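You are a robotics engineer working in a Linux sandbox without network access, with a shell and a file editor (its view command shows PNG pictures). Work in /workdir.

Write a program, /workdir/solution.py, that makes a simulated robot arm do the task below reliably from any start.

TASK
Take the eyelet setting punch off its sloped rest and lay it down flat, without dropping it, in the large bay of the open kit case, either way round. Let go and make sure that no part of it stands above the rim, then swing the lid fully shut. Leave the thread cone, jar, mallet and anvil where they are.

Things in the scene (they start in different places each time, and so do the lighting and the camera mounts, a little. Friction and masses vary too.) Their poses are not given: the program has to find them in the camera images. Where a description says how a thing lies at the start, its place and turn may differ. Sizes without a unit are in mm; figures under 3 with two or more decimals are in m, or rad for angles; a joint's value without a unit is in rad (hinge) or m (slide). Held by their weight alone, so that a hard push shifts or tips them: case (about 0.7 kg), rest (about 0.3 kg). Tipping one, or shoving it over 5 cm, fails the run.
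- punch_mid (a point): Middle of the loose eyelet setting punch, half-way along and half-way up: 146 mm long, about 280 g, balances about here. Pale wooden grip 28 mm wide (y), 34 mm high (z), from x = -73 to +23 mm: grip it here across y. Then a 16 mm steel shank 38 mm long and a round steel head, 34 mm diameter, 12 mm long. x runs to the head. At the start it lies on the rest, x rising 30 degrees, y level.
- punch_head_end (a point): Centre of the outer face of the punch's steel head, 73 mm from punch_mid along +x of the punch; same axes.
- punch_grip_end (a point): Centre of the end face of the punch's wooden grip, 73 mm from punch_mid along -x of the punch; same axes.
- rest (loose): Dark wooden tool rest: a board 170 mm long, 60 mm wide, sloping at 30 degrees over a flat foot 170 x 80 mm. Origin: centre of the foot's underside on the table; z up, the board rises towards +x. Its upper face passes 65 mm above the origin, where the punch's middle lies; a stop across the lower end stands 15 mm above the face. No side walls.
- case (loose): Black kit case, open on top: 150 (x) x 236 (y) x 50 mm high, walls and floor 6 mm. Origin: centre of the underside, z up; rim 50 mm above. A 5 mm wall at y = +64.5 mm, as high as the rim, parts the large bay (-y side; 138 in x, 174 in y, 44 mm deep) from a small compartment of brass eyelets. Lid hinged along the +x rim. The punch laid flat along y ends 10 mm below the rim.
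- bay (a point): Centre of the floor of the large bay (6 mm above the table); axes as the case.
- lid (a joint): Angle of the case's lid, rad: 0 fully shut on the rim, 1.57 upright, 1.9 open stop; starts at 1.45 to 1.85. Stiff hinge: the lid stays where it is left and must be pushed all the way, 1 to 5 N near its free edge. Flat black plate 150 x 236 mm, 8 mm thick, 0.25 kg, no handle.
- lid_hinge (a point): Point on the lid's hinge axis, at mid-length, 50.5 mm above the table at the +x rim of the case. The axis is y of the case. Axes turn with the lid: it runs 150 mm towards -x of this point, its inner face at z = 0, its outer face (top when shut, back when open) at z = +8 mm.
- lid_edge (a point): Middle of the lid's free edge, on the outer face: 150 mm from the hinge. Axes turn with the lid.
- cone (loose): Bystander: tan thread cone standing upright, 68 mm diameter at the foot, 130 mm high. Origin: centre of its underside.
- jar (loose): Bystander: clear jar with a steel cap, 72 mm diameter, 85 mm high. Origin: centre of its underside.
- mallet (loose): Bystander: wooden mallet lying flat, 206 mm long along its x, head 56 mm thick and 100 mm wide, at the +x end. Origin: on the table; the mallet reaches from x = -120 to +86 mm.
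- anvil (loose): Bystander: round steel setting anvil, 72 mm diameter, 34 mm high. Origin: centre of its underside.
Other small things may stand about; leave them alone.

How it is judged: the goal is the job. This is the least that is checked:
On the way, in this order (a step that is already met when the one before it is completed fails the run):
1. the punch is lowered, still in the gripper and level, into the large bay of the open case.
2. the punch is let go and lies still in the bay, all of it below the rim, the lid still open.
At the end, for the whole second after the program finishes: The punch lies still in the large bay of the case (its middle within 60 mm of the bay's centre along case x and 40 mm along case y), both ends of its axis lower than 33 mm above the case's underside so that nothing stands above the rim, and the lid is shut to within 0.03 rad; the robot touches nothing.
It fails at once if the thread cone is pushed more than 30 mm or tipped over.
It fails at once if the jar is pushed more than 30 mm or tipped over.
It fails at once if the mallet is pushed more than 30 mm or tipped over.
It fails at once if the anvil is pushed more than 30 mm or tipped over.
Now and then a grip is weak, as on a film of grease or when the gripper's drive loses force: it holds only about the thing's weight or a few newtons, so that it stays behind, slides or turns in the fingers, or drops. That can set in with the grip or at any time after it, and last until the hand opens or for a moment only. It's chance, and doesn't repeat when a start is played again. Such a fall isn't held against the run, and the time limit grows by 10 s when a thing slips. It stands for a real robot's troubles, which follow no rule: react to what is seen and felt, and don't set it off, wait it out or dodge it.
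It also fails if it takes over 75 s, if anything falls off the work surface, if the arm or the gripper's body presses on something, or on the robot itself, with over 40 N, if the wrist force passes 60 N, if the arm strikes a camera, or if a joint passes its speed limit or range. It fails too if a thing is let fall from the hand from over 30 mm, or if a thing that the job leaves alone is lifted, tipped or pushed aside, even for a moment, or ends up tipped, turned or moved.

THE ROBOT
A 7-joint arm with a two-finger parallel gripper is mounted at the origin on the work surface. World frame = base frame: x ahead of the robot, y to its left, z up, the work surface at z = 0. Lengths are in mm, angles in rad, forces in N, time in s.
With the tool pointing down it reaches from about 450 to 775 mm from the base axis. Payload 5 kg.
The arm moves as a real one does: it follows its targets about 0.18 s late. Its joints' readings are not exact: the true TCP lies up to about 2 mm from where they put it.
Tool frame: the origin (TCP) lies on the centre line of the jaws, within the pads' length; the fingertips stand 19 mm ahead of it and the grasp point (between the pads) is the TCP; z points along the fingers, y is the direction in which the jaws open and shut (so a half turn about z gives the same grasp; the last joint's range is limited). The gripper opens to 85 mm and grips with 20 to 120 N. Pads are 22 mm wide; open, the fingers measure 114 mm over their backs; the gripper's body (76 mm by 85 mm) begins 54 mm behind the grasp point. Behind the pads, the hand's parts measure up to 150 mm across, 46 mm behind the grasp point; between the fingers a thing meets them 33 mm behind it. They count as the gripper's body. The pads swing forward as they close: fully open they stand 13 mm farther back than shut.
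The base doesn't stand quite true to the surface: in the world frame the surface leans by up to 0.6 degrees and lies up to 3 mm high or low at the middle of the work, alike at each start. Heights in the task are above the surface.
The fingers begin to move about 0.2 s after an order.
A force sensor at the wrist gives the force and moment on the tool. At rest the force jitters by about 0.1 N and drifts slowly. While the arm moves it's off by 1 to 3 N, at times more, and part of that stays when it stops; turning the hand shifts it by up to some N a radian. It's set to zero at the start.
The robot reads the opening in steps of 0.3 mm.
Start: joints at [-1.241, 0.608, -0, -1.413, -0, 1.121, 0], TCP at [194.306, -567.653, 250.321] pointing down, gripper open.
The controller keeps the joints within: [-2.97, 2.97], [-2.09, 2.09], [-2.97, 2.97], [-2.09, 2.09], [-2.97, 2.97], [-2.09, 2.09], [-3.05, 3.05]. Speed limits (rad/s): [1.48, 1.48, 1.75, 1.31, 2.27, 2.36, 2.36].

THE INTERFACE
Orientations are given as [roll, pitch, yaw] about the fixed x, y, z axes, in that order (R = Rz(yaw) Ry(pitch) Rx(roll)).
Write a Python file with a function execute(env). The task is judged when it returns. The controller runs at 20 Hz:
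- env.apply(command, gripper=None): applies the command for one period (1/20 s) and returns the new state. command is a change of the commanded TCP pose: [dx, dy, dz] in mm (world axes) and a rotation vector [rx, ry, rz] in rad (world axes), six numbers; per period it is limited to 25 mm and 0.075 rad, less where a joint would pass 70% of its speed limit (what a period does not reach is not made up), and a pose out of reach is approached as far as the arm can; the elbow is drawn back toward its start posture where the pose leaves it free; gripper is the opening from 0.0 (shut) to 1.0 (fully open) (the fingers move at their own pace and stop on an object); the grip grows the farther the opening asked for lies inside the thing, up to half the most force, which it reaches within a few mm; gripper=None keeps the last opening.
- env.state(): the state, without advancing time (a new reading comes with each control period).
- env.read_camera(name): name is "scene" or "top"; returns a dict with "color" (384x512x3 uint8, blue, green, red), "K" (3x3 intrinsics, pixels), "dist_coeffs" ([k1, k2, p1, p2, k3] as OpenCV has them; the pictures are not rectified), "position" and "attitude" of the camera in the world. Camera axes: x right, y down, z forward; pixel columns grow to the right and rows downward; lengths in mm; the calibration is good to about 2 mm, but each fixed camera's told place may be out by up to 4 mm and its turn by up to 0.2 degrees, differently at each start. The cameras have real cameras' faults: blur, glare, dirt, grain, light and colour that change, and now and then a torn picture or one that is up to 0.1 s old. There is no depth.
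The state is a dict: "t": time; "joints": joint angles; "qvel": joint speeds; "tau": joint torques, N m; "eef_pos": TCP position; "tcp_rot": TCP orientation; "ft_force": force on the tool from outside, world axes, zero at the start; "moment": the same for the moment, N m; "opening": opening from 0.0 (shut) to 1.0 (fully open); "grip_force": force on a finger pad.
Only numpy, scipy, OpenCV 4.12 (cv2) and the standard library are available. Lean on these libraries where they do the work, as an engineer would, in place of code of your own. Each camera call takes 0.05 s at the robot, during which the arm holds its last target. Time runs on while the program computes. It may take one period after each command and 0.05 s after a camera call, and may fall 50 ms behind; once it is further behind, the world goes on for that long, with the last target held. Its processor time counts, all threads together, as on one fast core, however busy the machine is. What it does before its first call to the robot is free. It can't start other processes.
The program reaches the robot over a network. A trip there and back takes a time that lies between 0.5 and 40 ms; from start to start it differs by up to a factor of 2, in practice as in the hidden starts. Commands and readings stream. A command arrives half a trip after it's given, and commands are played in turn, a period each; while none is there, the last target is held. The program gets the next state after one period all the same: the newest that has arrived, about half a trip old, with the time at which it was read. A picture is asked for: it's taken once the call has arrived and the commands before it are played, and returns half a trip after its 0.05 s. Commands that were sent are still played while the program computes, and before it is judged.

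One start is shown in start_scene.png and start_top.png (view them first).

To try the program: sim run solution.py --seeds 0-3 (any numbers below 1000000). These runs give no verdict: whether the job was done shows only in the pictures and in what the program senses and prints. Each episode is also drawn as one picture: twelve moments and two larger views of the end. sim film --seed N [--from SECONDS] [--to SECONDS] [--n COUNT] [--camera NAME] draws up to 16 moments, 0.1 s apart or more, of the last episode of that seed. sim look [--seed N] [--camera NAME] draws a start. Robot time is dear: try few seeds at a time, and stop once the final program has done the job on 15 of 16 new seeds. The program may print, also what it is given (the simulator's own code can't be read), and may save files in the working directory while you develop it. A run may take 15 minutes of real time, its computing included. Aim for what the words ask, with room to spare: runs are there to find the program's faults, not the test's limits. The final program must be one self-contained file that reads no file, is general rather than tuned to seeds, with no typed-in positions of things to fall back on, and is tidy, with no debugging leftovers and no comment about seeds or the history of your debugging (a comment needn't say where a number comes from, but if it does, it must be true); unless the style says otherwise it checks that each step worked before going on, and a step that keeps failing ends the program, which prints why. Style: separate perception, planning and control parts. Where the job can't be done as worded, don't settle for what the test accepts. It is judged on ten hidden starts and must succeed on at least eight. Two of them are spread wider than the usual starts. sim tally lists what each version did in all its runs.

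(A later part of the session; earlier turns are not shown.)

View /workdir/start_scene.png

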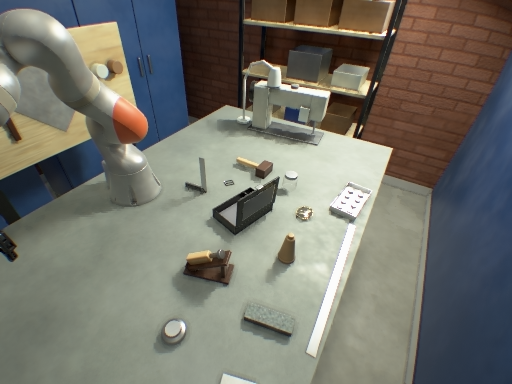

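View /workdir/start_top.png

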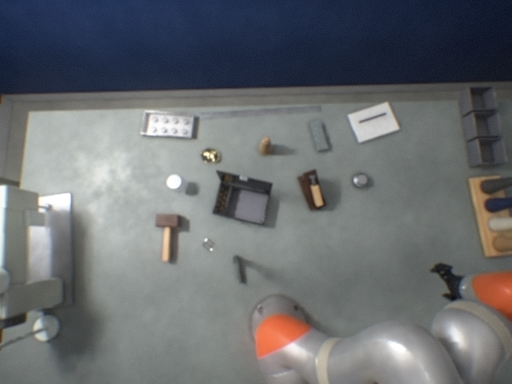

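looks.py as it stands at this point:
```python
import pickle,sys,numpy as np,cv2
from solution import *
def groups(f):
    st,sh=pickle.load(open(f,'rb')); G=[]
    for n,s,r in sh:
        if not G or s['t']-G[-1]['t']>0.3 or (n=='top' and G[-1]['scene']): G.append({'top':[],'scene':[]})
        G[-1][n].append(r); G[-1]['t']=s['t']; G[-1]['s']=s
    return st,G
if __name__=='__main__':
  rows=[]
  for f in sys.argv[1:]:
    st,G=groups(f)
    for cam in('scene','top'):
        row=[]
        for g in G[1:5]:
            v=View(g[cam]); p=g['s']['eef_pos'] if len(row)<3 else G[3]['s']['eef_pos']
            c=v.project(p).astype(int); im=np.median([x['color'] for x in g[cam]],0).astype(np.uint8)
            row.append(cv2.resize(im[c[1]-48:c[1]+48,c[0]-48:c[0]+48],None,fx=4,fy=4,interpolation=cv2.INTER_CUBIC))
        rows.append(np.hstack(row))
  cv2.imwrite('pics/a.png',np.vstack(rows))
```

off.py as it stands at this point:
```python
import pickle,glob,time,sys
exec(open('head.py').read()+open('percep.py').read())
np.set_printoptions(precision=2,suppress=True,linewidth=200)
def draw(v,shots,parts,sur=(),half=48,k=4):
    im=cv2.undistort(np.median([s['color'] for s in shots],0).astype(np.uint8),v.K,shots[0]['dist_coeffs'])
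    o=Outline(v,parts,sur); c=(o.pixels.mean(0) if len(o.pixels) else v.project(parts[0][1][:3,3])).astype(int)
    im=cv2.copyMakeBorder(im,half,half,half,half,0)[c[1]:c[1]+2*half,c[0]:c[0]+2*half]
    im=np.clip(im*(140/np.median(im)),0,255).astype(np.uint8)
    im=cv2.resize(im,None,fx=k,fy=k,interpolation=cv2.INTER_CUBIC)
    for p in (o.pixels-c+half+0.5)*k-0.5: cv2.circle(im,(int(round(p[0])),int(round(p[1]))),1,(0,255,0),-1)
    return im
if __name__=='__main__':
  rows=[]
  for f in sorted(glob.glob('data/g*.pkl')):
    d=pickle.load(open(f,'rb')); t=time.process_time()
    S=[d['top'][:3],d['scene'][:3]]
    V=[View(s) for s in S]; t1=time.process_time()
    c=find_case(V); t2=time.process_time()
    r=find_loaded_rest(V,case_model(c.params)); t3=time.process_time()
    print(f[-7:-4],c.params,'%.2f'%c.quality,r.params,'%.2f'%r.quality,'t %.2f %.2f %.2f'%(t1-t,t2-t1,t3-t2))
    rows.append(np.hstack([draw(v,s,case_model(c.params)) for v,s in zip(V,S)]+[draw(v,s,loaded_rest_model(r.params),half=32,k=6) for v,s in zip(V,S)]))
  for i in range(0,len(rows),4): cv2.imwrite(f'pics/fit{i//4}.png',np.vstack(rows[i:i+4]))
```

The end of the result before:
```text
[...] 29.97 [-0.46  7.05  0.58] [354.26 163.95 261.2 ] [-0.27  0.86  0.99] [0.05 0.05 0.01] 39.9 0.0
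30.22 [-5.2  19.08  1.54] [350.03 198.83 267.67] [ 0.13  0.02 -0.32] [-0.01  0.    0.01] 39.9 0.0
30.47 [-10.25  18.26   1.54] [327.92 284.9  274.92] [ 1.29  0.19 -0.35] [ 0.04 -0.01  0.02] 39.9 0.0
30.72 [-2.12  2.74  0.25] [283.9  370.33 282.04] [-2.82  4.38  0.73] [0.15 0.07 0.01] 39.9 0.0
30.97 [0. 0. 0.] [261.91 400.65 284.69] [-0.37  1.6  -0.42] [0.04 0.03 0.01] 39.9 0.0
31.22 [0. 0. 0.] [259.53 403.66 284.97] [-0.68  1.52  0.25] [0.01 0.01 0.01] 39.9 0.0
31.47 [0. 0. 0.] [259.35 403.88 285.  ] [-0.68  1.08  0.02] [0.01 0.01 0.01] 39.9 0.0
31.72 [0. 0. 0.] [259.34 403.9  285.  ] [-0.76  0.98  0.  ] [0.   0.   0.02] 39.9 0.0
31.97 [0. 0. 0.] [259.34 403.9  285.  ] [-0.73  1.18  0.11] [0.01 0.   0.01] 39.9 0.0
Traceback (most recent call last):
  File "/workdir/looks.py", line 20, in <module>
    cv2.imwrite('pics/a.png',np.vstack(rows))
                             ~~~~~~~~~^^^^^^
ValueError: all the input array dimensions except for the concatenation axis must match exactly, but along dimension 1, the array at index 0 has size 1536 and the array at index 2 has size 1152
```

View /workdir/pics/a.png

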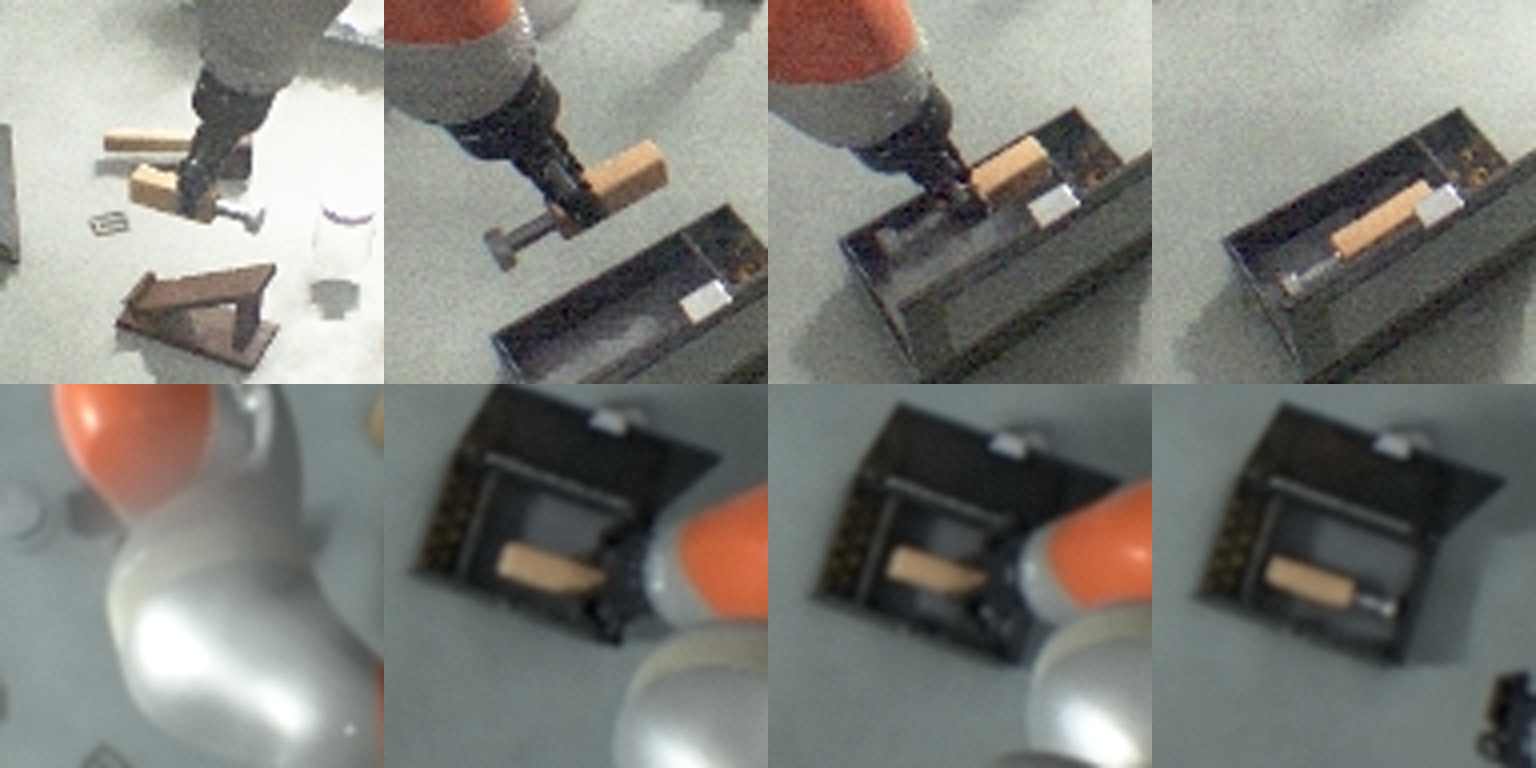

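```bash
cd /workdir; cat > t3.py <<'E'
from looks import *
import off,time
np.set_printoptions(precision=2,suppress=True,linewidth=200)
rows=[]
for f in sys.argv[1:]:
    st,G=groups(f); V=lambda g:[View(g['top']),View(g['scene'])]
    v=V(G[0]); cf=find_case(v); c=cf.params; r=find_loaded_rest(v,case_model(c)).params; P=punch_on_rest(r)
    ih=plan_grasp(P,c,case_model(c)+rest_model(r)+[TABLE_PART]).in_hand
    g=G[1]; s=g['s']; T=frame(s['eef_pos'],*s['tcp_rot']); sur=case_model(c)+robot_parts(*arm_frames(s['joints'])); v=V(g)
    E=T@ih; fit=find_held_punch(v,E,sur,cf.shifts); print(f,fit.params,fit.quality,fit.expected)
    for o in ([15,0,8,0],[0,0,-10,0],[0,0,0,.3],[0,0,0,-.3],[-10,0,0,-.5],[0,0,-8,.6]):
        ff=find_held_punch(v,E@np.linalg.inv(frame(o[:3],pitch=o[3])),sur,cf.shifts); print('   ',o,ff.params,'%.2f %.0f'%(ff.quality,ff.expected))
    rows.append(np.hstack([off.draw(vv,g[n],punch_parts(EE),sur,half=32,k=6) for EE in (E,E@frame(fit.params[:3],pitch=fit.params[3])) for vv,n in zip(v,('top','scene'))]))
cv2.imwrite('pics/a.png',np.vstack(rows))
E
OMP_NUM_THREADS=1 python3 t3.py data/r_*.pkl
```

View /workdir/pics/a.png

```text
data/r_3426_777.pkl [-1.41 -2.12 -1.36  0.01] 0.8685964499697566 45.449999999999996
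    [15, 0, 8, 0] [ 6.28 -2.51  5.25  0.02] 0.82 48
    [0, 0, -10, 0] [-1.09 -1.53 -9.25  0.  ] 0.86 45
    [0, 0, 0, 0.3] [-1.55 -2.14  6.36  0.08] 0.77 45
    [0, 0, 0, -0.3] [-0.26 -1.75 -7.54 -0.08] 0.78 50
    [-10, 0, 0, -0.5] [-10.27  -2.23  -2.3   -0.48] 0.87 45
    [0, 0, -8, 0.6] [-2.15 -2.16 -8.52  0.62] 0.87 45
data/r_3447_856.pkl [-3.21 -1.98 -1.78  0.02] 0.8203793304862785 50.999999999999986
    [15, 0, 8, 0] [10.94 -2.25  4.88  0.03] 0.82 51
    [0, 0, -10, 0] [ -2.99  -1.63 -10.06   0.02] 0.83 50
    [0, 0, 0, 0.3] [-3.76 -2.06 -1.13  0.33] 0.85 49
    [0, 0, 0, -0.3] [-3.34 -3.05 -5.7  -0.04] 0.73 52
    [-10, 0, 0, -0.5] [-12.03  -2.04  -3.29  -0.47] 0.85 49
    [0, 0, -8, 0.6] [-3.85 -2.06 -7.63  0.63] 0.85 49
data/r_3466_1054.pkl [ 1.95 -0.38  3.2   0.47] 0.8891739529585131 32.05
    [15, 0, 8, 0] [16.4  -0.42  7.11  0.52] 0.79 31
    [0, 0, -10, 0] [ 2.65 -2.24 -2.37 -0.02] 0.76 29
    [0, 0, 0, 0.3] [13.69 -0.68  5.83  0.59] 0.92 25
    [0, 0, 0, -0.3] [ 1.75 -0.41  6.97  0.08] 0.89 30
    [-10, 0, 0, -0.5] [-7.57 -0.69 -0.03  0.01] 0.83 30
    [0, 0, -8, 0.6] [19.54 -0.14  4.45  0.75] 0.95 25
data/r_3718_743.pkl [4.99 0.43 2.87 0.02] 0.6522344587480321 23.799999999999997
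    [15, 0, 8, 0] [21.15  1.59  5.26  0.11] 0.67 34
    [0, 0, -10, 0] [ 2.71 -0.21 -1.48 -0.01] 0.60 24
    [0, 0, 0, 0.3] [6.8  0.29 0.9  0.34] 0.68 24
    [0, 0, 0, -0.3] [ 6.78  0.58  3.58 -0.25] 0.68 24
    [-10, 0, 0, -0.5] [-4.43  0.64  4.38 -0.44] 0.68 24
    [0, 0, -8, 0.6] [ 6.37  0.17 -7.93  0.65] 0.67 23
```

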